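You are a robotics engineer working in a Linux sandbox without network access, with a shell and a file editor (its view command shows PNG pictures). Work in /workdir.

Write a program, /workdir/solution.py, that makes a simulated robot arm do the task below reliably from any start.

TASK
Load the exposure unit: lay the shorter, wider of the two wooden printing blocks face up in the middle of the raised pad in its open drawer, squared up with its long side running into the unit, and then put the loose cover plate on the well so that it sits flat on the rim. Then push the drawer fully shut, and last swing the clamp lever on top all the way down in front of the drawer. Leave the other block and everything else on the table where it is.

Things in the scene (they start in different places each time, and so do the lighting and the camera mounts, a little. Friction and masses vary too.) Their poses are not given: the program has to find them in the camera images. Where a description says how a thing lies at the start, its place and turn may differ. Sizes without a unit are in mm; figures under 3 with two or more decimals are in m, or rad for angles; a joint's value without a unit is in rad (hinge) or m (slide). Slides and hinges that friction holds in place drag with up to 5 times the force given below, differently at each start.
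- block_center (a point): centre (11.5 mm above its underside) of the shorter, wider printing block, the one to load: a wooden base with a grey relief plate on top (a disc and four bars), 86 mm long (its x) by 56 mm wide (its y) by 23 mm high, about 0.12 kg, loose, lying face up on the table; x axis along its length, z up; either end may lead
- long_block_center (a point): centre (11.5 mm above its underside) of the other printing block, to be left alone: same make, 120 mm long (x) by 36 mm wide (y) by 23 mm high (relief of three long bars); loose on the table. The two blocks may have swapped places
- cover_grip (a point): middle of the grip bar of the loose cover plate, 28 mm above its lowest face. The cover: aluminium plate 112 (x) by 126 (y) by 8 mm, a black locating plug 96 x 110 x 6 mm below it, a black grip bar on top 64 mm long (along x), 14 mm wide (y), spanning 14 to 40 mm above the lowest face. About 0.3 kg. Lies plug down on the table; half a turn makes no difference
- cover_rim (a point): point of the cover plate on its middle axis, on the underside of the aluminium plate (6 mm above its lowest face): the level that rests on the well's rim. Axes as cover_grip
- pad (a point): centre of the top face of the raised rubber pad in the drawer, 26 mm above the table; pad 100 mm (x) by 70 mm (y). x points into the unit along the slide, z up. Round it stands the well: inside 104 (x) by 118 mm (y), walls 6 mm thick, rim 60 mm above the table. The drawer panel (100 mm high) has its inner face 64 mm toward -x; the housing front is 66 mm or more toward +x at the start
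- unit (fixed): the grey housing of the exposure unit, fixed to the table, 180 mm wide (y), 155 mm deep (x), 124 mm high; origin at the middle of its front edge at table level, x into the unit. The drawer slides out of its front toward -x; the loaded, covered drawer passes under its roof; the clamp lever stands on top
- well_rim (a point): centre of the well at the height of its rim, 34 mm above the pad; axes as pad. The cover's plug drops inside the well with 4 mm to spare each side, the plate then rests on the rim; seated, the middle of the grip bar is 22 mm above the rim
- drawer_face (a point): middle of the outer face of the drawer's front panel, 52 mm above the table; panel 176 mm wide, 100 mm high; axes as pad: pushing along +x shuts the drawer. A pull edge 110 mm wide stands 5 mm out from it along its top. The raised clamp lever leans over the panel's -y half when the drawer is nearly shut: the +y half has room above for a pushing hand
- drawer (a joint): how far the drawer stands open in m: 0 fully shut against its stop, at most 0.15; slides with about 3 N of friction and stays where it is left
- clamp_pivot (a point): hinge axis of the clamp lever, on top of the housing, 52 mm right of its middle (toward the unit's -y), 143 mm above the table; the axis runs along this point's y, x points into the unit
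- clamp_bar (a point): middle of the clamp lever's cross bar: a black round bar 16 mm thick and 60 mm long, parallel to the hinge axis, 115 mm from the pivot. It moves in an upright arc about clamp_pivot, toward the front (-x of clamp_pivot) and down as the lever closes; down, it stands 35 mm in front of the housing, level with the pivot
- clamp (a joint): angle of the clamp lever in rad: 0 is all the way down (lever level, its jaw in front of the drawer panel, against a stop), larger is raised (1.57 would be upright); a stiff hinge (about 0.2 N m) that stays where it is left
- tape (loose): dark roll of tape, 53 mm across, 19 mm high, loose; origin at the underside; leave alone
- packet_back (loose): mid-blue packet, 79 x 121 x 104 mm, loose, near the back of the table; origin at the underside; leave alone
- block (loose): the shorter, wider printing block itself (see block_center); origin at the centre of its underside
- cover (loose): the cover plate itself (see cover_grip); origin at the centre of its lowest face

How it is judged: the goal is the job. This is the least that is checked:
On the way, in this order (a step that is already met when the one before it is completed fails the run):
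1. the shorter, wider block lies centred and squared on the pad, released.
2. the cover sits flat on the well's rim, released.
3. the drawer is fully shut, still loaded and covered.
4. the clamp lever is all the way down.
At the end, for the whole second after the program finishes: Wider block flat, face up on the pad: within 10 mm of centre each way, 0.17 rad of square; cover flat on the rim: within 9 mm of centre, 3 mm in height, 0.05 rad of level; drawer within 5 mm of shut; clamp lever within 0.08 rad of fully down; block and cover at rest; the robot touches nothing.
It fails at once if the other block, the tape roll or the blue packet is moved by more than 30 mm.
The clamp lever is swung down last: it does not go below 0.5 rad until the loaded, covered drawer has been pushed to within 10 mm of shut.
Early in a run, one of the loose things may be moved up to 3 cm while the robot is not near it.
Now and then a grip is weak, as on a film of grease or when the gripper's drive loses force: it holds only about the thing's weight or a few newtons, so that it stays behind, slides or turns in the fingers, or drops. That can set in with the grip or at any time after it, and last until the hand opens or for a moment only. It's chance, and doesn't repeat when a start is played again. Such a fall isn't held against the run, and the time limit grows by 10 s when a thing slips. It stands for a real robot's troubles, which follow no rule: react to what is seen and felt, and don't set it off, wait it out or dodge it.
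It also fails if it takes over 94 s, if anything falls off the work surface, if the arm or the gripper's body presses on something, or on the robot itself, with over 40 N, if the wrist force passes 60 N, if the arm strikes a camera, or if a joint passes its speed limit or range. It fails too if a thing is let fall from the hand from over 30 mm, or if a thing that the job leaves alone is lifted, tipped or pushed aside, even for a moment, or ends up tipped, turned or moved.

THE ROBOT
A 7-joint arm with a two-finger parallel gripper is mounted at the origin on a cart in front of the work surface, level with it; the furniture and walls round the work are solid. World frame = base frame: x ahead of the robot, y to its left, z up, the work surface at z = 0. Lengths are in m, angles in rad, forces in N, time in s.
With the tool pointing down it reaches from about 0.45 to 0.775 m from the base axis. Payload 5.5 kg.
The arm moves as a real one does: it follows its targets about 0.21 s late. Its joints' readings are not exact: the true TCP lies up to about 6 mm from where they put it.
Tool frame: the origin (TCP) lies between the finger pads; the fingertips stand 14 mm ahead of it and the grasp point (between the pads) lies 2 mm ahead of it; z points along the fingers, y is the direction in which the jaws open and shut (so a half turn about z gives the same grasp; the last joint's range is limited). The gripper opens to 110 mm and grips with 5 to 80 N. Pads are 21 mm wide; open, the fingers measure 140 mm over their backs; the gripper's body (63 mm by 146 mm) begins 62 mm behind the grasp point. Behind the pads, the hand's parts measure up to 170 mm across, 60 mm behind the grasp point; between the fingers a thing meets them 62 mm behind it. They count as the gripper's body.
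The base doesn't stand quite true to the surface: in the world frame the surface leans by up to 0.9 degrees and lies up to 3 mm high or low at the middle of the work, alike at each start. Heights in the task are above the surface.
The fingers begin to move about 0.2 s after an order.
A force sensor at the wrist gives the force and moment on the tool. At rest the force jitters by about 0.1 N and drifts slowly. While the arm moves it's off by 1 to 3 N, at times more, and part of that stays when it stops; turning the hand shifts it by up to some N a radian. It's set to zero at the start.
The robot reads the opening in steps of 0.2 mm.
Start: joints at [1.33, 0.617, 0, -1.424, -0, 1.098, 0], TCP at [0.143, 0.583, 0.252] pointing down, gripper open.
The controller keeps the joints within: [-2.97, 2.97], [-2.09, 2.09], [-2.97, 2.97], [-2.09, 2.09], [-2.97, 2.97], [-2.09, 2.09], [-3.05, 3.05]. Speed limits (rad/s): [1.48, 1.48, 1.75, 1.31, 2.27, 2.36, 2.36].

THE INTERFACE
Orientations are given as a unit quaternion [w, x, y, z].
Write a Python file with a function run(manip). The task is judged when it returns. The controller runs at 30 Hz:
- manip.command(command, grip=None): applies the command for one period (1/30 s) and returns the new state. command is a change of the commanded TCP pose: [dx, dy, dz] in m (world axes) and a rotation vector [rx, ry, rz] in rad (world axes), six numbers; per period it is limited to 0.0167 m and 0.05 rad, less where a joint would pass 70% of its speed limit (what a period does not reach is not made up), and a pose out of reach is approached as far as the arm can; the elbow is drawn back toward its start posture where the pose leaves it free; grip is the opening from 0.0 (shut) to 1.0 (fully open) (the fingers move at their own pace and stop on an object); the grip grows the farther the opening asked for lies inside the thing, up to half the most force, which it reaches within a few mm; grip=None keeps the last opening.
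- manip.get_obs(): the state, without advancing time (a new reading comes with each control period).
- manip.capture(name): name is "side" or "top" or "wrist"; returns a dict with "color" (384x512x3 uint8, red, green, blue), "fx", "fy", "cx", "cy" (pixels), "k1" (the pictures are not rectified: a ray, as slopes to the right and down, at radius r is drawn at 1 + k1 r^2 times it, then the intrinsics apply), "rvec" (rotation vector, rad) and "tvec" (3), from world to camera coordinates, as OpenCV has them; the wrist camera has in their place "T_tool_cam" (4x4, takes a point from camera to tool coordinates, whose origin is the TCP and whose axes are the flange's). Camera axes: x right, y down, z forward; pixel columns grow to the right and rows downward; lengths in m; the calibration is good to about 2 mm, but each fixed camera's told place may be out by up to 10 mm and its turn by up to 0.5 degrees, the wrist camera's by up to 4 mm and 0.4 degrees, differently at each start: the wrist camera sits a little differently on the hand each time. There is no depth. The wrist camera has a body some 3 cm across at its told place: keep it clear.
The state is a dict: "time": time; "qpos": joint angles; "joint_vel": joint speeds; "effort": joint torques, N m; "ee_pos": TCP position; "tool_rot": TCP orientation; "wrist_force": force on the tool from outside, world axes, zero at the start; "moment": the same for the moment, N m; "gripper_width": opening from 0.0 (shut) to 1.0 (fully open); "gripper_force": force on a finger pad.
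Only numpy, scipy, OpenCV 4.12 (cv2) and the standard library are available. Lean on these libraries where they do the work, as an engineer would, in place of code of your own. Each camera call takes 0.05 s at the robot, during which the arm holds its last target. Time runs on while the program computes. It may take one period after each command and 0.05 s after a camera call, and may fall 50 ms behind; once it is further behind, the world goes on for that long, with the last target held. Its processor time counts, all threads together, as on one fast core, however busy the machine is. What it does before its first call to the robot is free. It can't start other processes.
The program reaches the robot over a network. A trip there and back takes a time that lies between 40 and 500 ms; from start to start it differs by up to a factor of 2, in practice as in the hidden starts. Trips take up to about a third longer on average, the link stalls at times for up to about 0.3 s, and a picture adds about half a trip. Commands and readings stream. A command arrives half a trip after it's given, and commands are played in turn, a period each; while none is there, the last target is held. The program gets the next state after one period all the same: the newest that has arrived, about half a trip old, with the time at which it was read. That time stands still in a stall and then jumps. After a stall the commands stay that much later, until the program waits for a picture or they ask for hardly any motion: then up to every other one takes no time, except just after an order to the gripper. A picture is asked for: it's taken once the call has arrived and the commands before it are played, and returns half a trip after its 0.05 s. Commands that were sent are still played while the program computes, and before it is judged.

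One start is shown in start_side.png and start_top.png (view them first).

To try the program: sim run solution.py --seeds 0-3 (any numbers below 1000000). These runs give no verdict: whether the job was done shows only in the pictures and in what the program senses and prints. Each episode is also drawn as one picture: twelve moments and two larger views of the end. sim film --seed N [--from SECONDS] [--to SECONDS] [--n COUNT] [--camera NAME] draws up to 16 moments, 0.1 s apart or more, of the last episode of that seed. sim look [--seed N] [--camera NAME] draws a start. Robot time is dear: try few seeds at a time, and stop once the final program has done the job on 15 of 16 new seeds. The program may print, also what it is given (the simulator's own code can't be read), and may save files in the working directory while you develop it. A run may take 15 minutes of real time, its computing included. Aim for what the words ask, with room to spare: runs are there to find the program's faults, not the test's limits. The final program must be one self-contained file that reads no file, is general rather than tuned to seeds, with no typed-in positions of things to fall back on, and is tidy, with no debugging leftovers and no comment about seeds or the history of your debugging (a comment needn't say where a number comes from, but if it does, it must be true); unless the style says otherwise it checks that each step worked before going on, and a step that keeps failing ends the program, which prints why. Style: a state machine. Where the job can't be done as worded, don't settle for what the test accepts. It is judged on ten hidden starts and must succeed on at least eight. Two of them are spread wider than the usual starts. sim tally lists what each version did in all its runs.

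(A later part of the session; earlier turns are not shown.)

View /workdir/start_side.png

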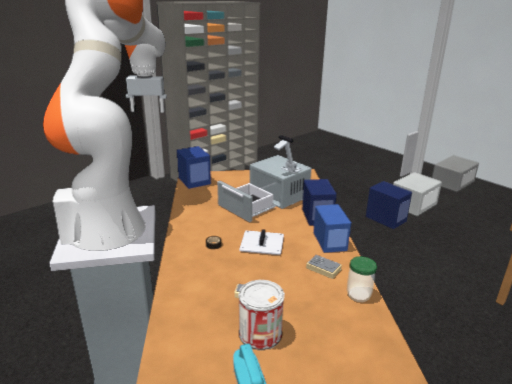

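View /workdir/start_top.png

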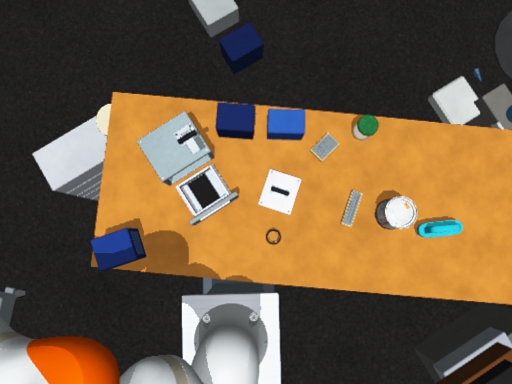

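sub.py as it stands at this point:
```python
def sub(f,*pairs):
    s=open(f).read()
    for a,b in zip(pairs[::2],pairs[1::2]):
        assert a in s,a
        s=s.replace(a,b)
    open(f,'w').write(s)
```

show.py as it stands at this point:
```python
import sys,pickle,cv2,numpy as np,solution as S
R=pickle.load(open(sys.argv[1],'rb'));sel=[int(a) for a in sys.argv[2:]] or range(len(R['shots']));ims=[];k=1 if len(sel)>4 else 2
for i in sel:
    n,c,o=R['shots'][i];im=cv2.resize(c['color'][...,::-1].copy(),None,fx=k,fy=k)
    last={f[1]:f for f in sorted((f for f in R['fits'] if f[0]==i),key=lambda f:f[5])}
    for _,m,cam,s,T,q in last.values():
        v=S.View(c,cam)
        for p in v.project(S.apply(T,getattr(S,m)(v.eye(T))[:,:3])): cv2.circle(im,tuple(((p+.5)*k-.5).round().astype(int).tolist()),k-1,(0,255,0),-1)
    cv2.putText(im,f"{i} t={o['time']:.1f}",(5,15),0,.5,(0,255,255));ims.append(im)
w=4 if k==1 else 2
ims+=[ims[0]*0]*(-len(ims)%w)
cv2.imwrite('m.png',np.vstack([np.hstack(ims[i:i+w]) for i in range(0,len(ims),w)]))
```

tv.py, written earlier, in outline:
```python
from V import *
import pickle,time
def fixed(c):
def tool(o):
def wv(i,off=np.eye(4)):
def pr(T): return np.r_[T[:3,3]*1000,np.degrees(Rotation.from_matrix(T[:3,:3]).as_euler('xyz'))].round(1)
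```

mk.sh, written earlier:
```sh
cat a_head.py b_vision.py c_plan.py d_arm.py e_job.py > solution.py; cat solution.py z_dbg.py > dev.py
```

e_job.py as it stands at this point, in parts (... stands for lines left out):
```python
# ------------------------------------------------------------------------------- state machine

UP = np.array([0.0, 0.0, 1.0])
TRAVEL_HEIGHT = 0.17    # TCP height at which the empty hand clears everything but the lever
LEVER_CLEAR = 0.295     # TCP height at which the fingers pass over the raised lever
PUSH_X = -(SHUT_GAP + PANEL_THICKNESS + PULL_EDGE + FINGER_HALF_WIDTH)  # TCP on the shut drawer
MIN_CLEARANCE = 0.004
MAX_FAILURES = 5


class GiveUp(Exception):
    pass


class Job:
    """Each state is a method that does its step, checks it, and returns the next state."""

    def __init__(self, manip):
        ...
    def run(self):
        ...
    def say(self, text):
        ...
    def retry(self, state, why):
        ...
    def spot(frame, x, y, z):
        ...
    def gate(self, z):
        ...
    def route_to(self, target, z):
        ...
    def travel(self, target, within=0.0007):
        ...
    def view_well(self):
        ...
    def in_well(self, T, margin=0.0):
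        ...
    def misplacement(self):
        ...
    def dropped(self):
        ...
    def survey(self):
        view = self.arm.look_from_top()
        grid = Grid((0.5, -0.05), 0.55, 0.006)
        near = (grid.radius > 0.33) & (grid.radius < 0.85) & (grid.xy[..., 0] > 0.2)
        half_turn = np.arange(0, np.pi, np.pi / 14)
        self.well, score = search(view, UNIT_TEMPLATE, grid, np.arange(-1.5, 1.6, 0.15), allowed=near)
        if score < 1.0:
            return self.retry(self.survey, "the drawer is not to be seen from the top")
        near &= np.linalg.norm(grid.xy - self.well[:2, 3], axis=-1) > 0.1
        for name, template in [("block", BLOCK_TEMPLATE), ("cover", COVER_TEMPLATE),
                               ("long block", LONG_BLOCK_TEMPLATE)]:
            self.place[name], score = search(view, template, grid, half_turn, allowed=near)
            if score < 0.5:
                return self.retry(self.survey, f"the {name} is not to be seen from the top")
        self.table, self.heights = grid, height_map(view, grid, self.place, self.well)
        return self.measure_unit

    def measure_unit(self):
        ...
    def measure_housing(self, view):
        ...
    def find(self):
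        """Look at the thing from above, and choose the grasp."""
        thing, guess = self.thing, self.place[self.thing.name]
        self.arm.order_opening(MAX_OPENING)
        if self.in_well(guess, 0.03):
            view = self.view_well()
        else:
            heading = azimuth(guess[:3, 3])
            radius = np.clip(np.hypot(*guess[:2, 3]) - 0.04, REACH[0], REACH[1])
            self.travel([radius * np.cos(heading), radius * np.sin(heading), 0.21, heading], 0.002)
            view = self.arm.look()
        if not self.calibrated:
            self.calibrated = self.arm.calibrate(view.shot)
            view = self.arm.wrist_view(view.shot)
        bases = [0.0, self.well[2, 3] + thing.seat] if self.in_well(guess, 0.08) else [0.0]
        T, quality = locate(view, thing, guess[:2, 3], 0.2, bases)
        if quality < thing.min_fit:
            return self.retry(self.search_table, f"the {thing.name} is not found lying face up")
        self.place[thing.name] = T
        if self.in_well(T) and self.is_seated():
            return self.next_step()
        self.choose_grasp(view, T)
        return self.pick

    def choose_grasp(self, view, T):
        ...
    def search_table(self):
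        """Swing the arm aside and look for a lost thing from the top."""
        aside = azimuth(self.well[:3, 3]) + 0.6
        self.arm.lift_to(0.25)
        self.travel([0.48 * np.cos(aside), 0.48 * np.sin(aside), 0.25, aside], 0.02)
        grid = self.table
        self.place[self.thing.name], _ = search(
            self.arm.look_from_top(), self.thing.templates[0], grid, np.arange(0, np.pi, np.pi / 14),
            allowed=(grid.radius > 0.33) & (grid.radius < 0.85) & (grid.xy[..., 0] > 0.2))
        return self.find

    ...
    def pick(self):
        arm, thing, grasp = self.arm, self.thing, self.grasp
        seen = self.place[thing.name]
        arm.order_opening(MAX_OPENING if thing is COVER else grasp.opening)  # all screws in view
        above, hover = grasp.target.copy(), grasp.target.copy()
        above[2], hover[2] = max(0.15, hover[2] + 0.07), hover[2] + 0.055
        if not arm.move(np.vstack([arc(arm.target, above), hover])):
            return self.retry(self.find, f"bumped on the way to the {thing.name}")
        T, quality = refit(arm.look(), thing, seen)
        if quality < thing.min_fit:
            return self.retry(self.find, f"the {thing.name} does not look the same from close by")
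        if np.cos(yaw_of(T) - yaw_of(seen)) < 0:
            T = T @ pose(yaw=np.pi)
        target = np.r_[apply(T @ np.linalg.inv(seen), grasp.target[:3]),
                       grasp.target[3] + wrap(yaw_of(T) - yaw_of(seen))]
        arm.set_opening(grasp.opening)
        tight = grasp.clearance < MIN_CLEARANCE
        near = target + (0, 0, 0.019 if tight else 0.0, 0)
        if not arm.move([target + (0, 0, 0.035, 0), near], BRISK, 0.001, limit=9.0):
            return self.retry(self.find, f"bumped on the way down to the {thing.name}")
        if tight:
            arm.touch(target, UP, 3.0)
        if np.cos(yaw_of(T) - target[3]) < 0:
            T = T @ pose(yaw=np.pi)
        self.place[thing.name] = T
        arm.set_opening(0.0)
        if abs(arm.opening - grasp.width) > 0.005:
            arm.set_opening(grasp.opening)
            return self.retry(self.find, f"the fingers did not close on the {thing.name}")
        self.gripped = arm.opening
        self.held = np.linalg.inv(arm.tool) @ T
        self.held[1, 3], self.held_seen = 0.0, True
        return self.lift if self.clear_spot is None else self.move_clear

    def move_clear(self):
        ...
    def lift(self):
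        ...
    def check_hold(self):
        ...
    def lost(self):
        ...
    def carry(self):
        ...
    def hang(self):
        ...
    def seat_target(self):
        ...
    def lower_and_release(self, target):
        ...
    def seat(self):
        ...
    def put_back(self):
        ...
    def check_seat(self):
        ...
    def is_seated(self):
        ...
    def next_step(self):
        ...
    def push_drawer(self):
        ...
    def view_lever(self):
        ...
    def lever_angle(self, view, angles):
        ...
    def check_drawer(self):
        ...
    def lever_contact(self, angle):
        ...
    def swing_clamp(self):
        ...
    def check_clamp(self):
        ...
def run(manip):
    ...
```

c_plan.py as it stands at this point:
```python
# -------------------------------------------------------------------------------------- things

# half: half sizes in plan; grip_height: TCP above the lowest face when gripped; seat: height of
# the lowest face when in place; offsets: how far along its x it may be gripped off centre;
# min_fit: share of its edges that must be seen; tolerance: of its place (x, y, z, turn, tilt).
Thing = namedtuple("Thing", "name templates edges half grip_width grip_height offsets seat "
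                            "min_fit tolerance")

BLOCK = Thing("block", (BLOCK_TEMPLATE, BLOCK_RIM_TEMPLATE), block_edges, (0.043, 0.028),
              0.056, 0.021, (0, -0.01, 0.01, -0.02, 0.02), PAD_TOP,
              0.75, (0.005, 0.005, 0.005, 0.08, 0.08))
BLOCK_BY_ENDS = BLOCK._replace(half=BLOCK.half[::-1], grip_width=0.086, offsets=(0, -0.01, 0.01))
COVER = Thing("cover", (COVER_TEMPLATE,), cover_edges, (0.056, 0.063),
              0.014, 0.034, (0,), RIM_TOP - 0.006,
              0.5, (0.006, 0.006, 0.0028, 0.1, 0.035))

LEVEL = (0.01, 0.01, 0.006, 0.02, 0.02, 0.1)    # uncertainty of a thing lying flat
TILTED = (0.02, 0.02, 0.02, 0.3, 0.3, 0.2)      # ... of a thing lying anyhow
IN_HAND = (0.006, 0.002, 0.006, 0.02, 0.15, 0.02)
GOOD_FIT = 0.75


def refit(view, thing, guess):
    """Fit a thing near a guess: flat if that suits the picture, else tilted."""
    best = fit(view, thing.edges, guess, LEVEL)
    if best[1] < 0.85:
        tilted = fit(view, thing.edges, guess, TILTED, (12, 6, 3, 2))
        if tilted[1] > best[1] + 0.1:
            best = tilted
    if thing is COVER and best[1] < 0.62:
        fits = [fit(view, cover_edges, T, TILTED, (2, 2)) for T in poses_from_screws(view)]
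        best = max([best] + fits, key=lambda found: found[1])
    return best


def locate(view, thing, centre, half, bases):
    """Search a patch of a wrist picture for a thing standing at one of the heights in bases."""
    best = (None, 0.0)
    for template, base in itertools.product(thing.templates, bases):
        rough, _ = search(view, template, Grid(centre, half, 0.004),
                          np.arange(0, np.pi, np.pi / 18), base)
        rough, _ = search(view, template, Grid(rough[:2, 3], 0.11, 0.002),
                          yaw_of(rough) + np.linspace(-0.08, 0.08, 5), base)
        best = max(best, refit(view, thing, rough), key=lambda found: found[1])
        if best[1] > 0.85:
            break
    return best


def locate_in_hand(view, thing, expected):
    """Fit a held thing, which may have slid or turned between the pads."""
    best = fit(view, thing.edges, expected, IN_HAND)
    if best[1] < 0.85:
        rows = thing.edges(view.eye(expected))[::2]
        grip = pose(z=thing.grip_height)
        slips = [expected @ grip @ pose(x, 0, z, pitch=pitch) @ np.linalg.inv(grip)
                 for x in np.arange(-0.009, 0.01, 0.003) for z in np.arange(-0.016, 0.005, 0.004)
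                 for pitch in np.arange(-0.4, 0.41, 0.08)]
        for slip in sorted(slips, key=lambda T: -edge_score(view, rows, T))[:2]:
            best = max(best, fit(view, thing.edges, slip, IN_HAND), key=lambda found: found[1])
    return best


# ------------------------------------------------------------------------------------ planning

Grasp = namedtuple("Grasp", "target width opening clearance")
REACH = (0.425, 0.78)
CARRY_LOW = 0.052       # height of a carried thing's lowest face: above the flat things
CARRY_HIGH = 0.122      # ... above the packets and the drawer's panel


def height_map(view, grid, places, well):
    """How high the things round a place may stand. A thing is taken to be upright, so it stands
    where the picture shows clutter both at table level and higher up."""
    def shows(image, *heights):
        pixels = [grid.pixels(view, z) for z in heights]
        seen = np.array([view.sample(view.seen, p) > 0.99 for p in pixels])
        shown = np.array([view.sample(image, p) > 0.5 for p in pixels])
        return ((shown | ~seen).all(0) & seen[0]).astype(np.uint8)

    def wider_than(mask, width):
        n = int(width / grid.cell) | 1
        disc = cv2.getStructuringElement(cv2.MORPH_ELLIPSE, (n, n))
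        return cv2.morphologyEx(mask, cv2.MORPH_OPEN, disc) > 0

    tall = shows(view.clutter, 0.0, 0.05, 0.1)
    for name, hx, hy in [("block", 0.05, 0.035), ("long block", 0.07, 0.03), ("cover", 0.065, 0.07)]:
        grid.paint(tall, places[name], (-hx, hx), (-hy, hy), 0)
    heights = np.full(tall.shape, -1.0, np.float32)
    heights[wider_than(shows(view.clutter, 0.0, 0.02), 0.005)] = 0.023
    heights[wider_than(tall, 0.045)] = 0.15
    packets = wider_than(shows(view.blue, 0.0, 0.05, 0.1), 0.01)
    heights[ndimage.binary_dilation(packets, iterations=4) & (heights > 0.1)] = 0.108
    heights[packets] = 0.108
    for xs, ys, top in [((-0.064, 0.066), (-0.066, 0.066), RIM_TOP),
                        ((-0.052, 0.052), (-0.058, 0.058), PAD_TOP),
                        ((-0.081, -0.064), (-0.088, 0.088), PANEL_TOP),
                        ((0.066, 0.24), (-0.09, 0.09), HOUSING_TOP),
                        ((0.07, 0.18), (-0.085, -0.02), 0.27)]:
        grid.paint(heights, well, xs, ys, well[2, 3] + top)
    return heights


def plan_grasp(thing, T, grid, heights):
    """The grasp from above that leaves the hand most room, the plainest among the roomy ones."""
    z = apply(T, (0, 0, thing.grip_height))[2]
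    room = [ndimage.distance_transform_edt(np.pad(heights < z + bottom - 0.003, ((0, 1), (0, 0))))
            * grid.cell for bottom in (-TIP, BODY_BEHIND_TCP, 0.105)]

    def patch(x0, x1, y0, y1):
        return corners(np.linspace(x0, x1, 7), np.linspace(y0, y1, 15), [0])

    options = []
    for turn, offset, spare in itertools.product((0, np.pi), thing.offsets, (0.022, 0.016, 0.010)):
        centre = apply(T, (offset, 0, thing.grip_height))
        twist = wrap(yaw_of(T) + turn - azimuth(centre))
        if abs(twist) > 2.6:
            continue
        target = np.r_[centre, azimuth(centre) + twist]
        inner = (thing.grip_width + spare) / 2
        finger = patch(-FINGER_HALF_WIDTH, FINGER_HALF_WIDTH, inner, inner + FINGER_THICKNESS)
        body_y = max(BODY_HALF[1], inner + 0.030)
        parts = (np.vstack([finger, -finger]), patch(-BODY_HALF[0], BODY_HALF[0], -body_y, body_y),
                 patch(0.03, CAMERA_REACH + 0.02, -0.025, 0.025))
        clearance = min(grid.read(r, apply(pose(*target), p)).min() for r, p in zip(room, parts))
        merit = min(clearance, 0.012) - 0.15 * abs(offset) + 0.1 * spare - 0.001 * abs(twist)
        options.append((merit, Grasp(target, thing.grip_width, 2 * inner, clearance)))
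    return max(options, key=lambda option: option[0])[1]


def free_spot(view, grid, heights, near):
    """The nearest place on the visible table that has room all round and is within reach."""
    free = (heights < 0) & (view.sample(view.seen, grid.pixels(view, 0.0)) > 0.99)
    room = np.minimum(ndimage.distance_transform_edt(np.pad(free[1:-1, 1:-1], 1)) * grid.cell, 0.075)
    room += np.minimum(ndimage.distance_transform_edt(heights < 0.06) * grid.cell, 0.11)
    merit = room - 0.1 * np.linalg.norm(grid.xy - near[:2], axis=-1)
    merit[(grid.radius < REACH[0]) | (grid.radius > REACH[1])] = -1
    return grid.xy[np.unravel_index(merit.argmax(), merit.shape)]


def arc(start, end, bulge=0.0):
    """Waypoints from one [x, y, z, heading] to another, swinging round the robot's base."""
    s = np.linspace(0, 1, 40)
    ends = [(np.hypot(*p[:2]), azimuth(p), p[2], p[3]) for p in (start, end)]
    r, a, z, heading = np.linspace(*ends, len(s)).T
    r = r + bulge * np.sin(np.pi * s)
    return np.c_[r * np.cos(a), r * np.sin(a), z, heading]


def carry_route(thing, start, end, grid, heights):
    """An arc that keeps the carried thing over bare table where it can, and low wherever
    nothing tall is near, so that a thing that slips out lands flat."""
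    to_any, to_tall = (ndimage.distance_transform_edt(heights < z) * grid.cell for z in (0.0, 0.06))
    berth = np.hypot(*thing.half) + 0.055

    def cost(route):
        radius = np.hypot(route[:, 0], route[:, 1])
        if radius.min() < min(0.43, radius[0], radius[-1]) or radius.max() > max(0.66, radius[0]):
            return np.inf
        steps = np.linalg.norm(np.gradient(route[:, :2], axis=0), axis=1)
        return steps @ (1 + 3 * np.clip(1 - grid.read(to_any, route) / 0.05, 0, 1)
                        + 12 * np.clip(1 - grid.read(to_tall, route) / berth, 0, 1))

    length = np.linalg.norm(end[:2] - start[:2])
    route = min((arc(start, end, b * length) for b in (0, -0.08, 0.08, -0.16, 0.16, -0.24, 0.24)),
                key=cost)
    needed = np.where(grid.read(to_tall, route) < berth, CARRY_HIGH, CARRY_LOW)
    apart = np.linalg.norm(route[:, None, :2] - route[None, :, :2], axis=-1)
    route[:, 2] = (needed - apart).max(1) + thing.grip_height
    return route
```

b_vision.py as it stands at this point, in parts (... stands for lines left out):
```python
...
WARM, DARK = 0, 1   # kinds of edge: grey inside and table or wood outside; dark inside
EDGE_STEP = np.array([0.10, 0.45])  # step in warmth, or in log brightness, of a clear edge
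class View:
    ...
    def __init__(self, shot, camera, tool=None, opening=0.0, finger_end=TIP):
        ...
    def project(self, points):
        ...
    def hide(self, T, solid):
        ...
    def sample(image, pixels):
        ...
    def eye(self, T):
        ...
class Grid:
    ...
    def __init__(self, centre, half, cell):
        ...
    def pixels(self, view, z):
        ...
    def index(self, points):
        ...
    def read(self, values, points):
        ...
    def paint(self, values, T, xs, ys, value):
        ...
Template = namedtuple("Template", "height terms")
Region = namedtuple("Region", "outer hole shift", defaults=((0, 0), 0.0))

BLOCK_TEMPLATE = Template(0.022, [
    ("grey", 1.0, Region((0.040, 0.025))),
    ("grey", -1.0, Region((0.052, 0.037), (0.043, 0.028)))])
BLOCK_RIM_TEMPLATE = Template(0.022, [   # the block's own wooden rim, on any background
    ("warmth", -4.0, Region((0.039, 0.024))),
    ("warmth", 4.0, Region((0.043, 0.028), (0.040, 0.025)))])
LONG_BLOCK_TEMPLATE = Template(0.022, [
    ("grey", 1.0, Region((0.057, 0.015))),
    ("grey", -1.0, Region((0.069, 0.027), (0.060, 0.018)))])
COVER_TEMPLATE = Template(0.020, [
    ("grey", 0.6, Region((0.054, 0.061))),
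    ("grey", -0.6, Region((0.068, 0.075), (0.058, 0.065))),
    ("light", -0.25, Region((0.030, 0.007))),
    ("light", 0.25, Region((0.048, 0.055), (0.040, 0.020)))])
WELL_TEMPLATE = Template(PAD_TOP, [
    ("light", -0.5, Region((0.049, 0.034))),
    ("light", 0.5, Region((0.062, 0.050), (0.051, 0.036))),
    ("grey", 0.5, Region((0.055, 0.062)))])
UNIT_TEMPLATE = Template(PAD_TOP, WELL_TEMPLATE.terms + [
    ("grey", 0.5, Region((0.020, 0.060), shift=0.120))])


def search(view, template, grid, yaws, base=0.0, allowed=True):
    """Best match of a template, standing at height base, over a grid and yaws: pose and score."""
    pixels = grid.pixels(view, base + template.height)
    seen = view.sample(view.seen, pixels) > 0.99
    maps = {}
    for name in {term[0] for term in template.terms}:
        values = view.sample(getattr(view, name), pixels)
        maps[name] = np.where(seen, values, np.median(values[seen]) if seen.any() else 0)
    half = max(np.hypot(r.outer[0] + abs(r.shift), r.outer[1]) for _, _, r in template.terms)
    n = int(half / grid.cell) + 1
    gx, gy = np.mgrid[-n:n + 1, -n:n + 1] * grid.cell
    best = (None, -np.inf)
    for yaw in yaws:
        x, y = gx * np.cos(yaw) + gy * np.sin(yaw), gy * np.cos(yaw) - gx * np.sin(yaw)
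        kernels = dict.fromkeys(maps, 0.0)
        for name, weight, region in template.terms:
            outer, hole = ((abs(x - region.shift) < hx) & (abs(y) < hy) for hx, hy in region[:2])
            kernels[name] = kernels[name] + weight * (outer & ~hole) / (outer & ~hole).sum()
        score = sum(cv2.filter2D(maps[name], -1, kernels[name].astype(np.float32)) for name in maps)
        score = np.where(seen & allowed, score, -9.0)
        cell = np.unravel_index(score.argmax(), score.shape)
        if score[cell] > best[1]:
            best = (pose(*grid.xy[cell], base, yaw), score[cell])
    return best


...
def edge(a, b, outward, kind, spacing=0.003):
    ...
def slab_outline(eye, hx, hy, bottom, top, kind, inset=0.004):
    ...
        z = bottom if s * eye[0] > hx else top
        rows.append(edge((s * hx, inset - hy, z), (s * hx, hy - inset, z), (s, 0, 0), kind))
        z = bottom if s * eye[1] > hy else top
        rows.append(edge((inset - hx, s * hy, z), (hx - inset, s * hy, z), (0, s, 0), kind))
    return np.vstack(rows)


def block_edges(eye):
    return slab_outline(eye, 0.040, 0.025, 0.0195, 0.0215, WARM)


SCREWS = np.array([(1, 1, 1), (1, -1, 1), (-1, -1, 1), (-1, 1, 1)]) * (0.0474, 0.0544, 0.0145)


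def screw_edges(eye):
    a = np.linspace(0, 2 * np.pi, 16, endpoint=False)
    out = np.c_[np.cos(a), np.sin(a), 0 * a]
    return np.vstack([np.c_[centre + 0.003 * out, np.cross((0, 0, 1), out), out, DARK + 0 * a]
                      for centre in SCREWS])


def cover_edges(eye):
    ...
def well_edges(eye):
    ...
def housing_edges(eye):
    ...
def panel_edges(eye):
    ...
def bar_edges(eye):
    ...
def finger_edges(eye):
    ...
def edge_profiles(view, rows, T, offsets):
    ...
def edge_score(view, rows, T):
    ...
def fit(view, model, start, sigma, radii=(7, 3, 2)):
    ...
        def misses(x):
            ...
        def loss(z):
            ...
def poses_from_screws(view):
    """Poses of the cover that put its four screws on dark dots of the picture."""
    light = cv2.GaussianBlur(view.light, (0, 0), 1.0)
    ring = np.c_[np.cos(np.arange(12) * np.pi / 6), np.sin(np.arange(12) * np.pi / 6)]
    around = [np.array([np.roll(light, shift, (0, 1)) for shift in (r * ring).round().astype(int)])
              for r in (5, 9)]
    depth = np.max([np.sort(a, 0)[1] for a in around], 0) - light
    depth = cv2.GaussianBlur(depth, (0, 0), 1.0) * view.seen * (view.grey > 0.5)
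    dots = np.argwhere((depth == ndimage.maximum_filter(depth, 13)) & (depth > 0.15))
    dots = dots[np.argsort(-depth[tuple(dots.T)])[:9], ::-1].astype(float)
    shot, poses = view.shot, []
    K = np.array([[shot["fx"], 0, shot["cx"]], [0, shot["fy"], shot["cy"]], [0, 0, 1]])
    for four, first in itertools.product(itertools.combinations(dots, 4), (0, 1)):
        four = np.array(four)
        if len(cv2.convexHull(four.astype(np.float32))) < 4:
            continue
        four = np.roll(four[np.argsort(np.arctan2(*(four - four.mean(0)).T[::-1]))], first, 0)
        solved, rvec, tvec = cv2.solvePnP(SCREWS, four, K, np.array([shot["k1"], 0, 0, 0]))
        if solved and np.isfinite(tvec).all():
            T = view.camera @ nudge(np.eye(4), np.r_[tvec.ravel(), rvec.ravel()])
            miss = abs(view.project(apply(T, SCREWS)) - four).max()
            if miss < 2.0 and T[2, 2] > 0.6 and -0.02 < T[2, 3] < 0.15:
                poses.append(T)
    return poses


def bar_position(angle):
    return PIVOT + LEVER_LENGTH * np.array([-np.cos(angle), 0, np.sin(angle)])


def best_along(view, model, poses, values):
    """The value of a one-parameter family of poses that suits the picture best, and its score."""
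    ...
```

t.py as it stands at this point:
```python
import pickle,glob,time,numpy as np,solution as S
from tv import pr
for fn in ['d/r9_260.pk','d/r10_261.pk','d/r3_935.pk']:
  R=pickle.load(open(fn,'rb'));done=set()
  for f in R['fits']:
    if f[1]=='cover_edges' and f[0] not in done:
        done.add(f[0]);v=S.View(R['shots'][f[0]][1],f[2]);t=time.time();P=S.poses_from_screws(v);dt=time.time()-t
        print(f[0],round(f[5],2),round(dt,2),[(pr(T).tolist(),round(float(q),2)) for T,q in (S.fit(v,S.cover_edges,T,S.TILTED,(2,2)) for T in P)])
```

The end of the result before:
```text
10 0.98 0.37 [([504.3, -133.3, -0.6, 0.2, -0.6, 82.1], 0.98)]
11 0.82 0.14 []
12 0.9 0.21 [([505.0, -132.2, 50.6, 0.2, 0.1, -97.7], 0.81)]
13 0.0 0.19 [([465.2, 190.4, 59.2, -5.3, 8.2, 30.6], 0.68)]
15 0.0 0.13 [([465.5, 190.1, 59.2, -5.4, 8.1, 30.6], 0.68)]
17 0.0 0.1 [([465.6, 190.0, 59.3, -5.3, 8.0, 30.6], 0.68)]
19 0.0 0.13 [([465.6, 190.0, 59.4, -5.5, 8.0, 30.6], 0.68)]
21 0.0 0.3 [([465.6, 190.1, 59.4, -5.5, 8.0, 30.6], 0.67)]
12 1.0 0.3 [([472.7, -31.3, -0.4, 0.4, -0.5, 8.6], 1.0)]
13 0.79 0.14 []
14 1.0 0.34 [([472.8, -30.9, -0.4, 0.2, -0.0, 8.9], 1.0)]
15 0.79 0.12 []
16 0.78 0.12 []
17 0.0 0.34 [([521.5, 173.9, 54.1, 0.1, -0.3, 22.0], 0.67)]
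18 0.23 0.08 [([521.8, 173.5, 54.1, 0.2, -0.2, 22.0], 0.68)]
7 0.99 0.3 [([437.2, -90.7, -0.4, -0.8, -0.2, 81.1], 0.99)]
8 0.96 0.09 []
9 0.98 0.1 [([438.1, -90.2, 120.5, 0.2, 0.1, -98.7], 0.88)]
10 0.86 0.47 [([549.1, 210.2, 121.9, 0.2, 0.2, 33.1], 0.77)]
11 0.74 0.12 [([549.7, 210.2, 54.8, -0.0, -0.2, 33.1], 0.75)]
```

```bash
cd /workdir; python3 - <<'E'
from sub import sub
sub('e_job.py','''        if quality < thing.min_fit:
            return self.retry(self.find, f"the {thing.name} does not look''','''        if quality < thing.min_fit or np.linalg.norm((T - seen)[:3, 3]) > 0.015:
            return self.retry(self.find, f"the {thing.name} does not look''')
E
echo '[["block","well",0.11],["cover","well",0.11]]' > cfg.json; sh mk.sh; sim run dev.py --seeds 3,5 | grep -v "^ *along"
```

```text
seed 3: ran (42.18 s, 1.01 s of it while the program computed)
  peaks (forces smoothed over 0.04 s; joint_speed as a share of its limit): {'wrist_N': 3.14, 'joint_speed': 0.46}
  printed:
    [  0.0 s] survey
    [  0.1 s] measure_unit
          fit 1 finger_edges [-1.2, 0.5, -1.2, 0.0, 0.0, 0.0] 1.0
          fit 1 well_edges [468.0, 198.8, 0.7, 0.3, -0.2, 28.8] 0.97
    [  2.6 s] find
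          fit 2 block_edges [401.1, -316.3, -2.2, -0.2, -0.2, 97.9] 1.0
          grasp [ 0.401 -0.316  0.019 -1.433] 0.078 0.053
    [  5.2 s] pick
          fit 3 block_edges [401.7, -315.5, -2.4, -0.2, -0.3, 98.0] 1.0
    [  8.7 s] lift
          fit 4 block_edges [401.6, -315.4, 49.0, 0.2, -0.0, -82.0] 0.98
    [  9.7 s] carry
    INJECT ['block', 'well', 0.11] 12.5917
          fit 5 block_edges [467.9, 198.4, 121.9, 0.2, -0.0, 28.8] 0.0
          fit 5 block_edges [461.1, 194.7, 121.9, 0.2, 4.6, 28.8] 0.0
          fit 5 block_edges [482.9, 206.6, 127.5, 0.2, -22.9, 28.7] 0.0
    [ 14.1 s]   the block has dropped out of the fingers
    [ 14.1 s] find
          fit 6 block_edges [412.6, 92.3, 1.0, 0.1, 0.1, 126.0] 0.2
          fit 6 block_edges [422.5, 82.4, 11.3, -29.5, 24.5, 147.8] 0.28
          fit 6 block_edges [420.0, 109.5, 26.9, 0.0, 0.1, 125.4] 0.17
          fit 6 block_edges [427.7, 95.8, 28.9, -24.9, 27.1, 147.4] 0.24
          fit 6 block_edges [350.3, 326.9, 1.3, -0.1, -0.0, 106.4] 0.5
          fit 6 block_edges [351.9, 328.6, 3.4, -3.0, -3.3, 105.4] 0.5
          fit 6 block_edges [350.5, 300.5, 27.7, 0.0, -0.1, 16.3] 0.5
          fit 6 block_edges [352.3, 302.0, 29.0, 3.1, -3.2, 15.2] 0.5
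    [ 15.4 s]   the block is not found lying face up
    [ 15.4 s] search_table
    [ 17.6 s] find
          fit 8 block_edges [453.2, -159.4, 0.4, 0.2, 0.2, 80.9] 0.67
          fit 8 block_edges [451.0, -163.7, -0.3, 7.5, 6.9, 84.9] 0.67
          fit 8 block_edges [660.0, -269.6, 2.9, -0.0, -0.2, 19.5] 0.5
          fit 8 block_edges [661.4, -270.2, 5.5, -1.6, -3.9, 19.0] 0.49
    [ 20.8 s]   the block is not found lying face up
    [ 20.8 s] search_table
    [ 24.1 s] find
          fit 10 block_edges [453.1, -159.2, 0.1, 0.2, 0.2, 80.9] 0.67
          fit 10 block_edges [450.6, -163.4, -1.0, 7.9, 7.0, 84.9] 0.67
          fit 10 block_edges [660.2, -269.3, 1.2, 0.0, -0.1, 19.6] 0.49
          fit 10 block_edges [661.5, -271.7, 9.8, -3.4, -5.3, 18.8] 0.49
    [ 27.3 s]   the block is not found lying face up
    [ 27.3 s] search_table
    [ 30.7 s] find
          fit 12 block_edges [453.2, -159.4, 0.4, 0.2, 0.2, 80.9] 0.67
          fit 12 block_edges [451.0, -163.8, -0.4, 7.3, 7.0, 84.9] 0.67
          fit 12 block_edges [660.0, -269.5, 2.6, -0.0, -0.2, 19.5] 0.5
          fit 12 block_edges [661.4, -270.2, 5.5, -1.6, -3.9, 19.0] 0.49
    [ 33.9 s]   the block is not found lying face up
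    [ 33.9 s] search_table
    [ 37.5 s] find
          fit 14 block_edges [453.2, -159.3, 0.4, 0.2, 0.2, 80.9] 0.67
          fit 14 block_edges [451.0, -163.7, -0.3, 7.4, 6.9, 84.9] 0.67
          fit 14 block_edges [660.0, -269.5, 2.8, -0.0, -0.2, 19.5] 0.5
          fit 14 block_edges [661.5, -270.1, 5.6, -1.5, -4.1, 19.0] 0.49
    [ 40.7 s] giving up: the block is not found lying face up, 5 times
    /workdir/d/r12_389.pk
seed 5: ran (33.81 s, 0.88 s of it while the program computed)
  peaks (forces smoothed over 0.04 s; joint_speed as a share of its limit): {'wrist_N': 4.17, 'joint_speed': 0.53}
  printed:
    [  0.0 s] survey
    [  0.1 s] measure_unit
          fit 1 finger_edges [-3.6, -0.3, 2.3, 0.0, 0.0, 0.0] 0.99
          fit 1 well_edges [494.0, 162.7, 0.8, -0.0, -0.4, 25.2] 1.0
    [  2.9 s] find
          fit 2 block_edges [597.3, -413.3, -1.9, -0.1, -0.0, 129.3] 1.0
          grasp [ 0.597 -0.413  0.019 -0.886] 0.078 0.057
    [  5.5 s] pick
          fit 3 block_edges [597.8, -411.0, -2.9, 0.0, 0.2, 129.3] 1.0
    [  8.6 s] lift
          fit 4 block_edges [597.6, -410.6, 49.1, 0.1, -0.1, -50.7] 0.95
    [  9.7 s] carry
    INJECT ['block', 'well', 0.11] 12.9917
    [ 14.2 s]   the block has dropped out of the fingers
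    [ 14.2 s] find
          fit 5 block_edges [432.1, 59.7, -0.6, -0.1, -0.0, 121.9] 0.17
          fit 5 block_edges [440.3, 54.4, 2.9, -22.1, 22.9, 128.4] 0.21
          fit 5 block_edges [442.8, 76.1, 28.4, 0.1, 0.0, 120.8] 0.2
          fit 5 block_edges [447.6, 61.1, 29.0, -28.9, 27.6, 143.7] 0.3
          fit 5 block_edges [334.0, 335.3, 0.7, 0.1, -0.0, 15.4] 0.23
          fit 5 block_edges [335.9, 335.8, 1.2, 7.3, -2.8, 13.2] 0.23
          fit 5 block_edges [365.9, 313.1, 29.0, -0.2, 0.0, 106.1] 0.61
          fit 5 block_edges [367.9, 313.8, 32.2, -2.2, -2.7, 105.3] 0.6
    [ 15.6 s]   the block is not found lying face up
    [ 15.6 s] search_table
    [ 17.8 s] find
          fit 7 block_edges [320.0, 216.0, 0.0, 0.0, 0.0, 84.6] 0.0
          fit 7 block_edges [320.0, 216.0, 0.0, 0.0, 0.0, 84.6] 0.0
          fit 7 block_edges [350.4, 387.0, -0.7, -0.0, 0.0, -1.9] 0.17
          fit 7 block_edges [340.9, 380.1, 16.6, -37.8, 10.0, -5.1] 0.38
    [ 18.9 s]   the block is not found lying face up
    [ 18.9 s] search_table
    [ 20.1 s] find
          fit 9 block_edges [543.6, -158.0, 1.1, -0.2, 0.3, 103.5] 0.51
          fit 9 block_edges [535.3, -190.3, 31.3, -13.5, 17.0, 93.9] 0.6
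          fit 9 block_edges [465.8, -144.6, -0.9, -0.1, 0.1, 104.1] 0.5
          fit 9 block_edges [465.7, -174.5, 43.5, -4.5, 22.5, 99.4] 0.64
    [ 23.4 s]   the block is not found lying face up
    [ 23.4 s] search_table
    [ 26.8 s] find
          fit 11 block_edges [327.9, 473.5, -0.0, 0.0, 0.0, -7.6] 0.42
          fit 11 block_edges [327.9, 473.5, -0.1, 0.1, 0.9, -7.5] 0.42
          fit 11 block_edges [306.4, 233.3, -0.9, 0.0, 0.2, 15.9] 0.49
          fit 11 block_edges [305.9, 232.8, -2.1, 4.9, 1.6, 15.1] 0.49
    [ 27.9 s]   the block is not found lying face up
    [ 27.9 s] search_table
    [ 29.1 s] find
          fit 13 block_edges [542.8, -159.2, 2.6, -0.4, 0.3, 103.8] 0.45
          fit 13 block_edges [534.5, -181.8, 27.5, -8.4, 9.4, 98.9] 0.56
          fit 13 block_edges [465.8, -144.7, -0.9, -0.1, 0.1, 104.1] 0.5
          fit 13 block_edges [467.1, -186.1, 48.2, -2.2, 7.5, 102.5] 0.59
    [ 32.3 s] giving up: the block is not found lying face up, 5 times
    /workdir/d/r11_390.pk
seed 3 drawn, picture: /workdir/pics/film_15_3.png
seed 5 drawn, picture: /workdir/pics/film_15_5.png
2 run
```

```bash
cd /workdir; python3 show.py d/r12_389.pk 6 7; cp m.png m1.png; python3 show.py d/r11_390.pk 5 6; python3 -c "
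import cv2,numpy as np
cv2.imwrite('m.png',cv2.resize(np.vstack([cv2.imread('m1.png'),cv2.imread('m.png')]),None,fx=.7,fy=.7))"
```

View /workdir/m.png

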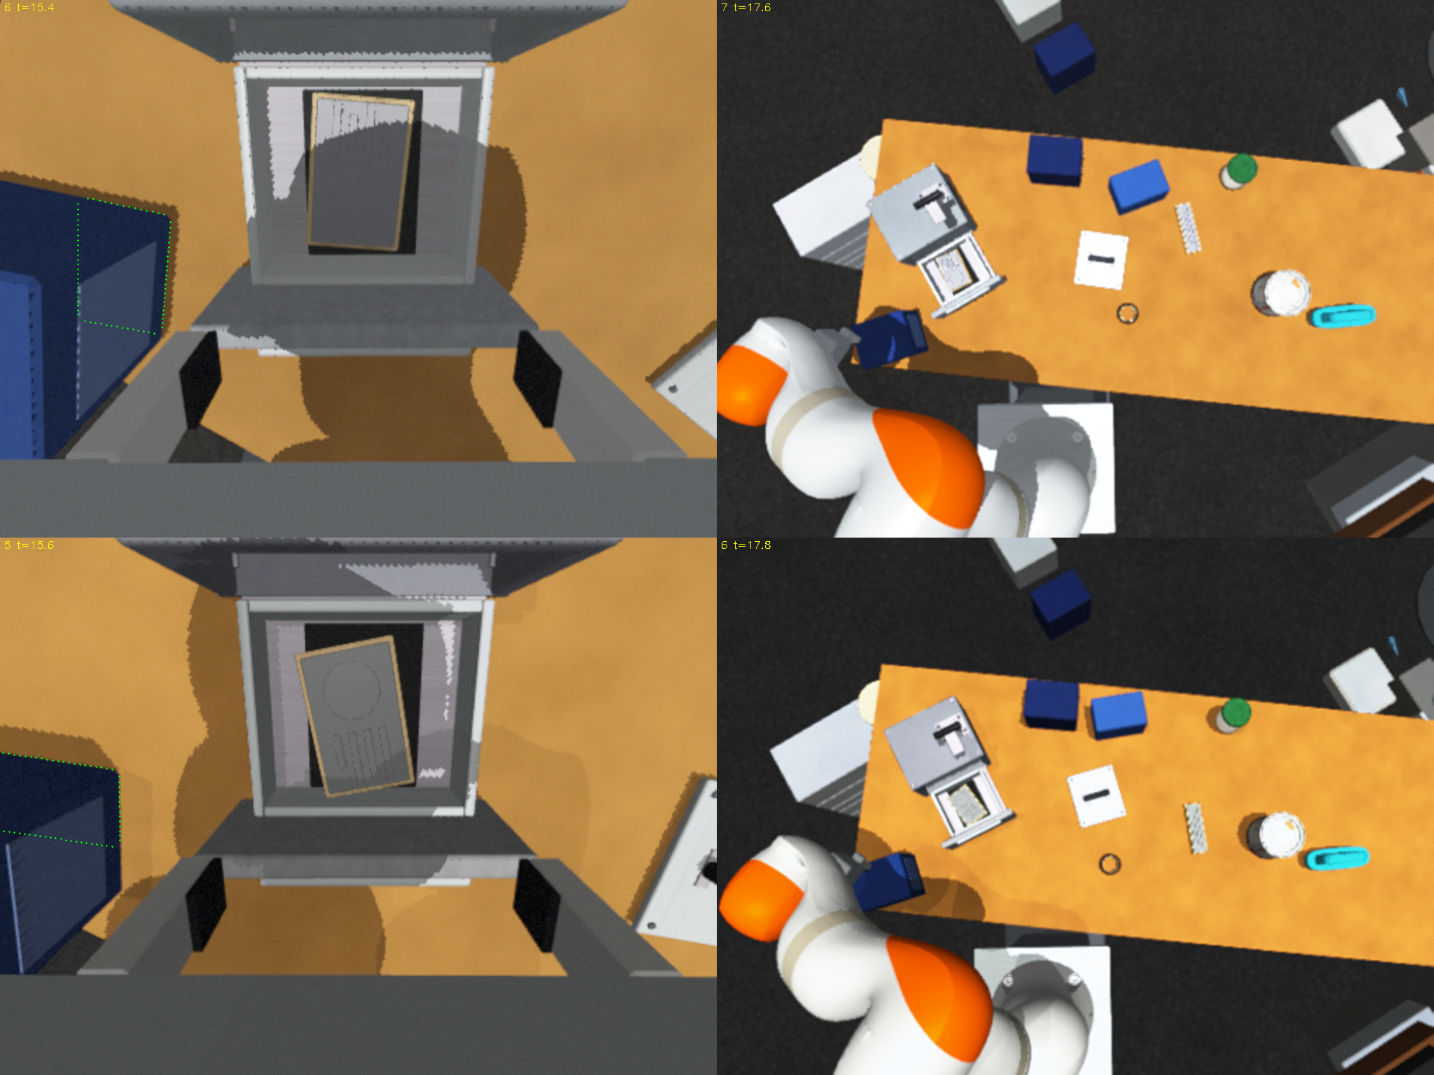

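```bash
cd /workdir; python3 - <<'E'
from sub import sub
s=open('b_vision.py').read()
a=s.index('BLOCK_RIM_TEMPLATE');b=s.index('LONG_BLOCK_TEMPLATE');s=s[:a]+s[b:]
a=s.index('    shot, poses = view.shot, []');b=s.index('def bar_position')
s=s[:a]+'''    return poses_from_corners(view, SCREWS, itertools.combinations(dots, 4), 2.0)


def poses_from_relief(view):
    """Poses of the block that put its grey plate on a four-sided patch framed by wood."""
    quads = []
    for level in (0.0, 0.06, 0.12):
        patches = cv2.morphologyEx((view.warmth < level).astype(np.uint8), cv2.MORPH_OPEN, np.ones((3, 3)))
        for contour in cv2.findContours(patches, cv2.RETR_LIST, cv2.CHAIN_APPROX_NONE)[0]:
            if 1500 < cv2.contourArea(contour) < 20000:
                outline = cv2.convexHull(contour)
                quads.append(cv2.approxPolyDP(outline, 0.04 * cv2.arcLength(outline, True), True)[:, 0])
    return poses_from_corners(view, RELIEF, [quad for quad in quads if len(quad) == 4], 3.0)


def poses_from_corners(view, rectangle, quads, tolerance):
    """Face-up poses, near the table, that put a rectangle's corners on sets of four pixels."""
    shot, poses = view.shot, []
    K = np.array([[shot["fx"], 0, shot["cx"]], [0, shot["fy"], shot["cy"]], [0, 0, 1]])
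    for quad, first in itertools.product(quads, (0, 1)):
        quad = np.array(quad, float)
        if len(cv2.convexHull(quad.astype(np.float32))) < 4:
            continue
        quad = np.roll(quad[np.argsort(np.arctan2(*(quad - quad.mean(0)).T[::-1]))], first, 0)
        solved, rvec, tvec = cv2.solvePnP(rectangle, quad, K, np.array([shot["k1"], 0, 0, 0]))
        if solved and np.isfinite(tvec).all():
            T = view.camera @ nudge(np.eye(4), np.r_[tvec.ravel(), rvec.ravel()])
            miss = abs(view.project(apply(T, rectangle)) - quad).max()
            if miss < tolerance and T[2, 2] > 0.6 and -0.03 < T[2, 3] < 0.15:
                poses.append(T)
    return poses


'''+s[b:]
open('b_vision.py','w').write(s)
sub('b_vision.py','''SCREWS = np.array([(1, 1, 1), (1, -1, 1), (-1, -1, 1), (-1, 1, 1)]) * (0.0474, 0.0544, 0.0145)


''','','''def block_edges(eye):
    return slab_outline(eye, 0.040, 0.025, 0.0195, 0.0215, WARM)''','''CLOCKWISE = np.array([(1, 1, 1), (1, -1, 1), (-1, -1, 1), (-1, 1, 1)])
RELIEF = CLOCKWISE * (0.040, 0.025, 0.0215)     # corners of the block's grey plate
SCREWS = CLOCKWISE * (0.0474, 0.0544, 0.0145)   # screw heads on the cover


def block_edges(eye):
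    hx, hy, top = RELIEF[0]
    return slab_outline(eye, hx, hy, top - 0.002, top, WARM)''')
s=open('c_plan.py').read()
a=s.index('# half: half');b=s.index('LEVEL =')
s=s[:a]+'''Thing = namedtuple("Thing", [
    "name", "template", "edges",
    "poses",        # finds it in a picture however it lies, as long as it is face up
    "min_fit",      # share of its edges that must be seen
    "sure_fit",     # share beyond which no other pose is tried
    "half",         # half sizes in plan
    "grip_width",
    "grip_height",  # TCP above its lowest face when gripped
    "offsets",      # how far off centre, along its x, it may be gripped
    "seat",         # height of its lowest face when in place
    "tolerance"])   # of that place: x, y, z, turn, tilt

BLOCK = Thing("block", BLOCK_TEMPLATE, block_edges, poses_from_relief, min_fit=0.75, sure_fit=0.9,
              half=(0.043, 0.028), grip_width=0.056, grip_height=0.021,
              offsets=(0, -0.01, 0.01, -0.02, 0.02), seat=PAD_TOP,
              tolerance=(0.005, 0.005, 0.005, 0.08, 0.08))
BLOCK_BY_ENDS = BLOCK._replace(half=BLOCK.half[::-1], grip_width=0.086, offsets=(0, -0.01, 0.01))
COVER = Thing("cover", COVER_TEMPLATE, cover_edges, poses_from_screws, min_fit=0.5, sure_fit=0.63,
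              half=(0.056, 0.063), grip_width=0.014, grip_height=0.034, offsets=(0,),
              seat=RIM_TOP - 0.006, tolerance=(0.006, 0.006, 0.0028, 0.1, 0.035))

'''+s[b:]
a=s.index('def refit(');b=s.index('def locate_in_hand')
s=s[:a]+'''def refit(view, thing, guess):
    """Fit a thing lying flat near a guess; failing that, wherever and however it lies."""
    fits = [fit(view, thing.edges, guess, LEVEL)]
    if fits[0][1] < thing.sure_fit:
        fits.append(fit(view, thing.edges, guess, TILTED))
        fits += [fit(view, thing.edges, T, TILTED, (3, 2)) for T in thing.poses(view)]
    return max(fits, key=lambda found: found[1] - 0.1 * tilt_of(found[0]))


def locate(view, thing, centre):
    """Search a wrist picture for a thing round a place."""
    rough, _ = search(view, thing.template, Grid(centre, 0.2, 0.004), np.arange(0, np.pi, np.pi / 18))
    rough, _ = search(view, thing.template, Grid(rough[:2, 3], 0.11, 0.002),
                      yaw_of(rough) + np.linspace(-0.08, 0.08, 5))
    return refit(view, thing, rough)


'''+s[b:]
s=s.replace("    if best[1] < 0.85:\n        rows","    if best[1] < thing.sure_fit:\n        rows")
open('c_plan.py','w').write(s)
sub('b_vision.py','yaws, base=0.0, allowed=True','yaws, allowed=True','template, standing at height base, over','template over','base + template.height','template.height','grid.xy[cell], base, yaw','grid.xy[cell], 0.0, yaw')
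sub('e_job.py','''        bases = [0.0, self.well[2, 3] + thing.seat] if self.in_well(guess, 0.08) else [0.0]
''','','guess[:2, 3], 0.2, bases)','guess[:2, 3])',
'''        self.place[self.thing.name], _ = search(
            self.arm.look_from_top(), self.thing.templates[0], grid, np.arange(0, np.pi, np.pi / 14),
            allowed=(grid.radius > 0.33) & (grid.radius < 0.85) & (grid.xy[..., 0] > 0.2))
''','''        T, score = search(self.arm.look_from_top(), self.thing.template, grid, HALF_TURN,
                          allowed=work_area(grid))
        self.place[self.thing.name] = T if score > 0.68 else self.well
''','and look for a lost thing from the top."""','and look for a lost thing from the top; one that is not lying on\n        the open table is looked for in the well."""',
'''        near = (grid.radius > 0.33) & (grid.radius < 0.85) & (grid.xy[..., 0] > 0.2)
        half_turn = np.arange(0, np.pi, np.pi / 14)
''','''        near = work_area(grid)
''','half_turn','HALF_TURN','MAX_FAILURES = 5','MAX_FAILURES = 5\nHALF_TURN = np.arange(0, np.pi, np.pi / 14)','''class GiveUp''','''def work_area(grid):
    return (grid.radius > 0.33) & (grid.radius < 0.85) & (grid.xy[..., 0] > 0.2)


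class GiveUp''','''        grid = self.table
        T, score = search(self.arm.look_from_top(), self.thing.template, grid, HALF_TURN,
                          allowed=work_area(grid))''','''        T, score = search(self.arm.look_from_top(), self.thing.template, self.table, HALF_TURN,
                          allowed=work_area(self.table))''')
E
sh mk.sh; cat > t.py <<'E'
import pickle,glob,time,numpy as np,solution as S
from tv import pr
for fn,ii in [('d/r12_389.pk',(2,3,6,8)),('d/r11_390.pk',(2,5,7,9)),('d/r9_260.pk',(5,6,9)),('d/r10_261.pk',(5,7,11)),('d/r6_53.pk',(5,7,8,9))]:
  R=pickle.load(open(fn,'rb'))
  for i in ii:
        f=[f for f in R['fits'] if f[0]==i][0];o=R['shots'][i][2]
        tool=np.eye(4);tool[:3,:3]=S.Rotation.from_quat(np.roll(o['tool_rot'],-1)).as_matrix();tool[:3,3]=o['ee_pos']
        v=S.View(R['shots'][i][1],f[2],tool,o['gripper_width']*.11);P=S.poses_from_relief(v);T,q=S.locate(v,S.BLOCK,o['ee_pos'])
        print(fn,i,pr(T),round(q,2),[round(float(S.fit(v,S.block_edges,T,S.TILTED,(3,2))[1]),2) for T in P])
E
python3 t.py
```

```text
d/r12_389.pk 2 [ 401.1 -316.3   -2.2   -0.2   -0.2   97.9] 1.0 [1.0, 1.0, 0.44, 1.0, 0.44]
d/r12_389.pk 3 [ 401.7 -315.5   -2.3   -0.1   -0.3   98. ] 1.0 [1.0, 1.0, 1.0]
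d/r12_389.pk 6 [468.4 203.1  26.5   0.4  -0.4  24.3] 1.0 [1.0, 1.0, 1.0, 1.0, 1.0]
d/r12_389.pk 8 [ 536.7 -252.8  144.    16.3  -16.9  -18.3] 0.83 [0.83]
d/r11_390.pk 2 [ 597.3 -413.3   -2.    -0.1   -0.   129.3] 1.0 [1.0, 1.0]
d/r11_390.pk 5 [487.7 164.7  25.7   0.1  -0.7  35.9] 1.0 [1.0, 0.58, 1.0, 1.0]
d/r11_390.pk 7 [434.4 194.5   0.7   0.    0.1  24.7] 0.58 []
d/r11_390.pk 9 [ 383.1 -527.2   -2.6    0.    -0.    61.4] 0.31 []
d/r9_260.pk 5 [ 416.7 -104.4    7.    -0.4  -11.2   -2. ] 1.0 [1.0, 1.0, 1.0]
d/r9_260.pk 6 [ 416.8 -104.9    6.8   -0.7  -11.2   -1.9] 1.0 [1.0, 1.0, 1.0]
d/r9_260.pk 9 [468.  198.6  26.1  -0.1  -0.1  28.8] 1.0 [1.0, 1.0, 0.78, 1.0, 1.0]
d/r10_261.pk 5 [ 468.8 -126.4   -2.3   -0.1   -0.1   10.7] 1.0 [1.0, 1.0, 1.0]
d/r10_261.pk 7 [ 476.7 -168.4   -3.1    0.    -0.    10.8] 1.0 [1.0, 1.0, 1.0]
d/r10_261.pk 11 [521.9 175.7  25.4   0.1  -1.1  23.1] 1.0 [1.0, 1.0, 0.83, 1.0, 1.0]
d/r6_53.pk 5 [ 460.6 -120.6    3.2    0.5   -0.1   80.7] 0.59 []
d/r6_53.pk 7 [ 465.5 -176.3    0.1   -0.     0.   170.3] 0.67 []
d/r6_53.pk 8 [ 471.9 -115.7    0.5   -0.     0.   170.5] 0.65 []
d/r6_53.pk 9 [ 490.7 -153.6   36.7   -1.    -1.8   80.3] 0.61 []
```

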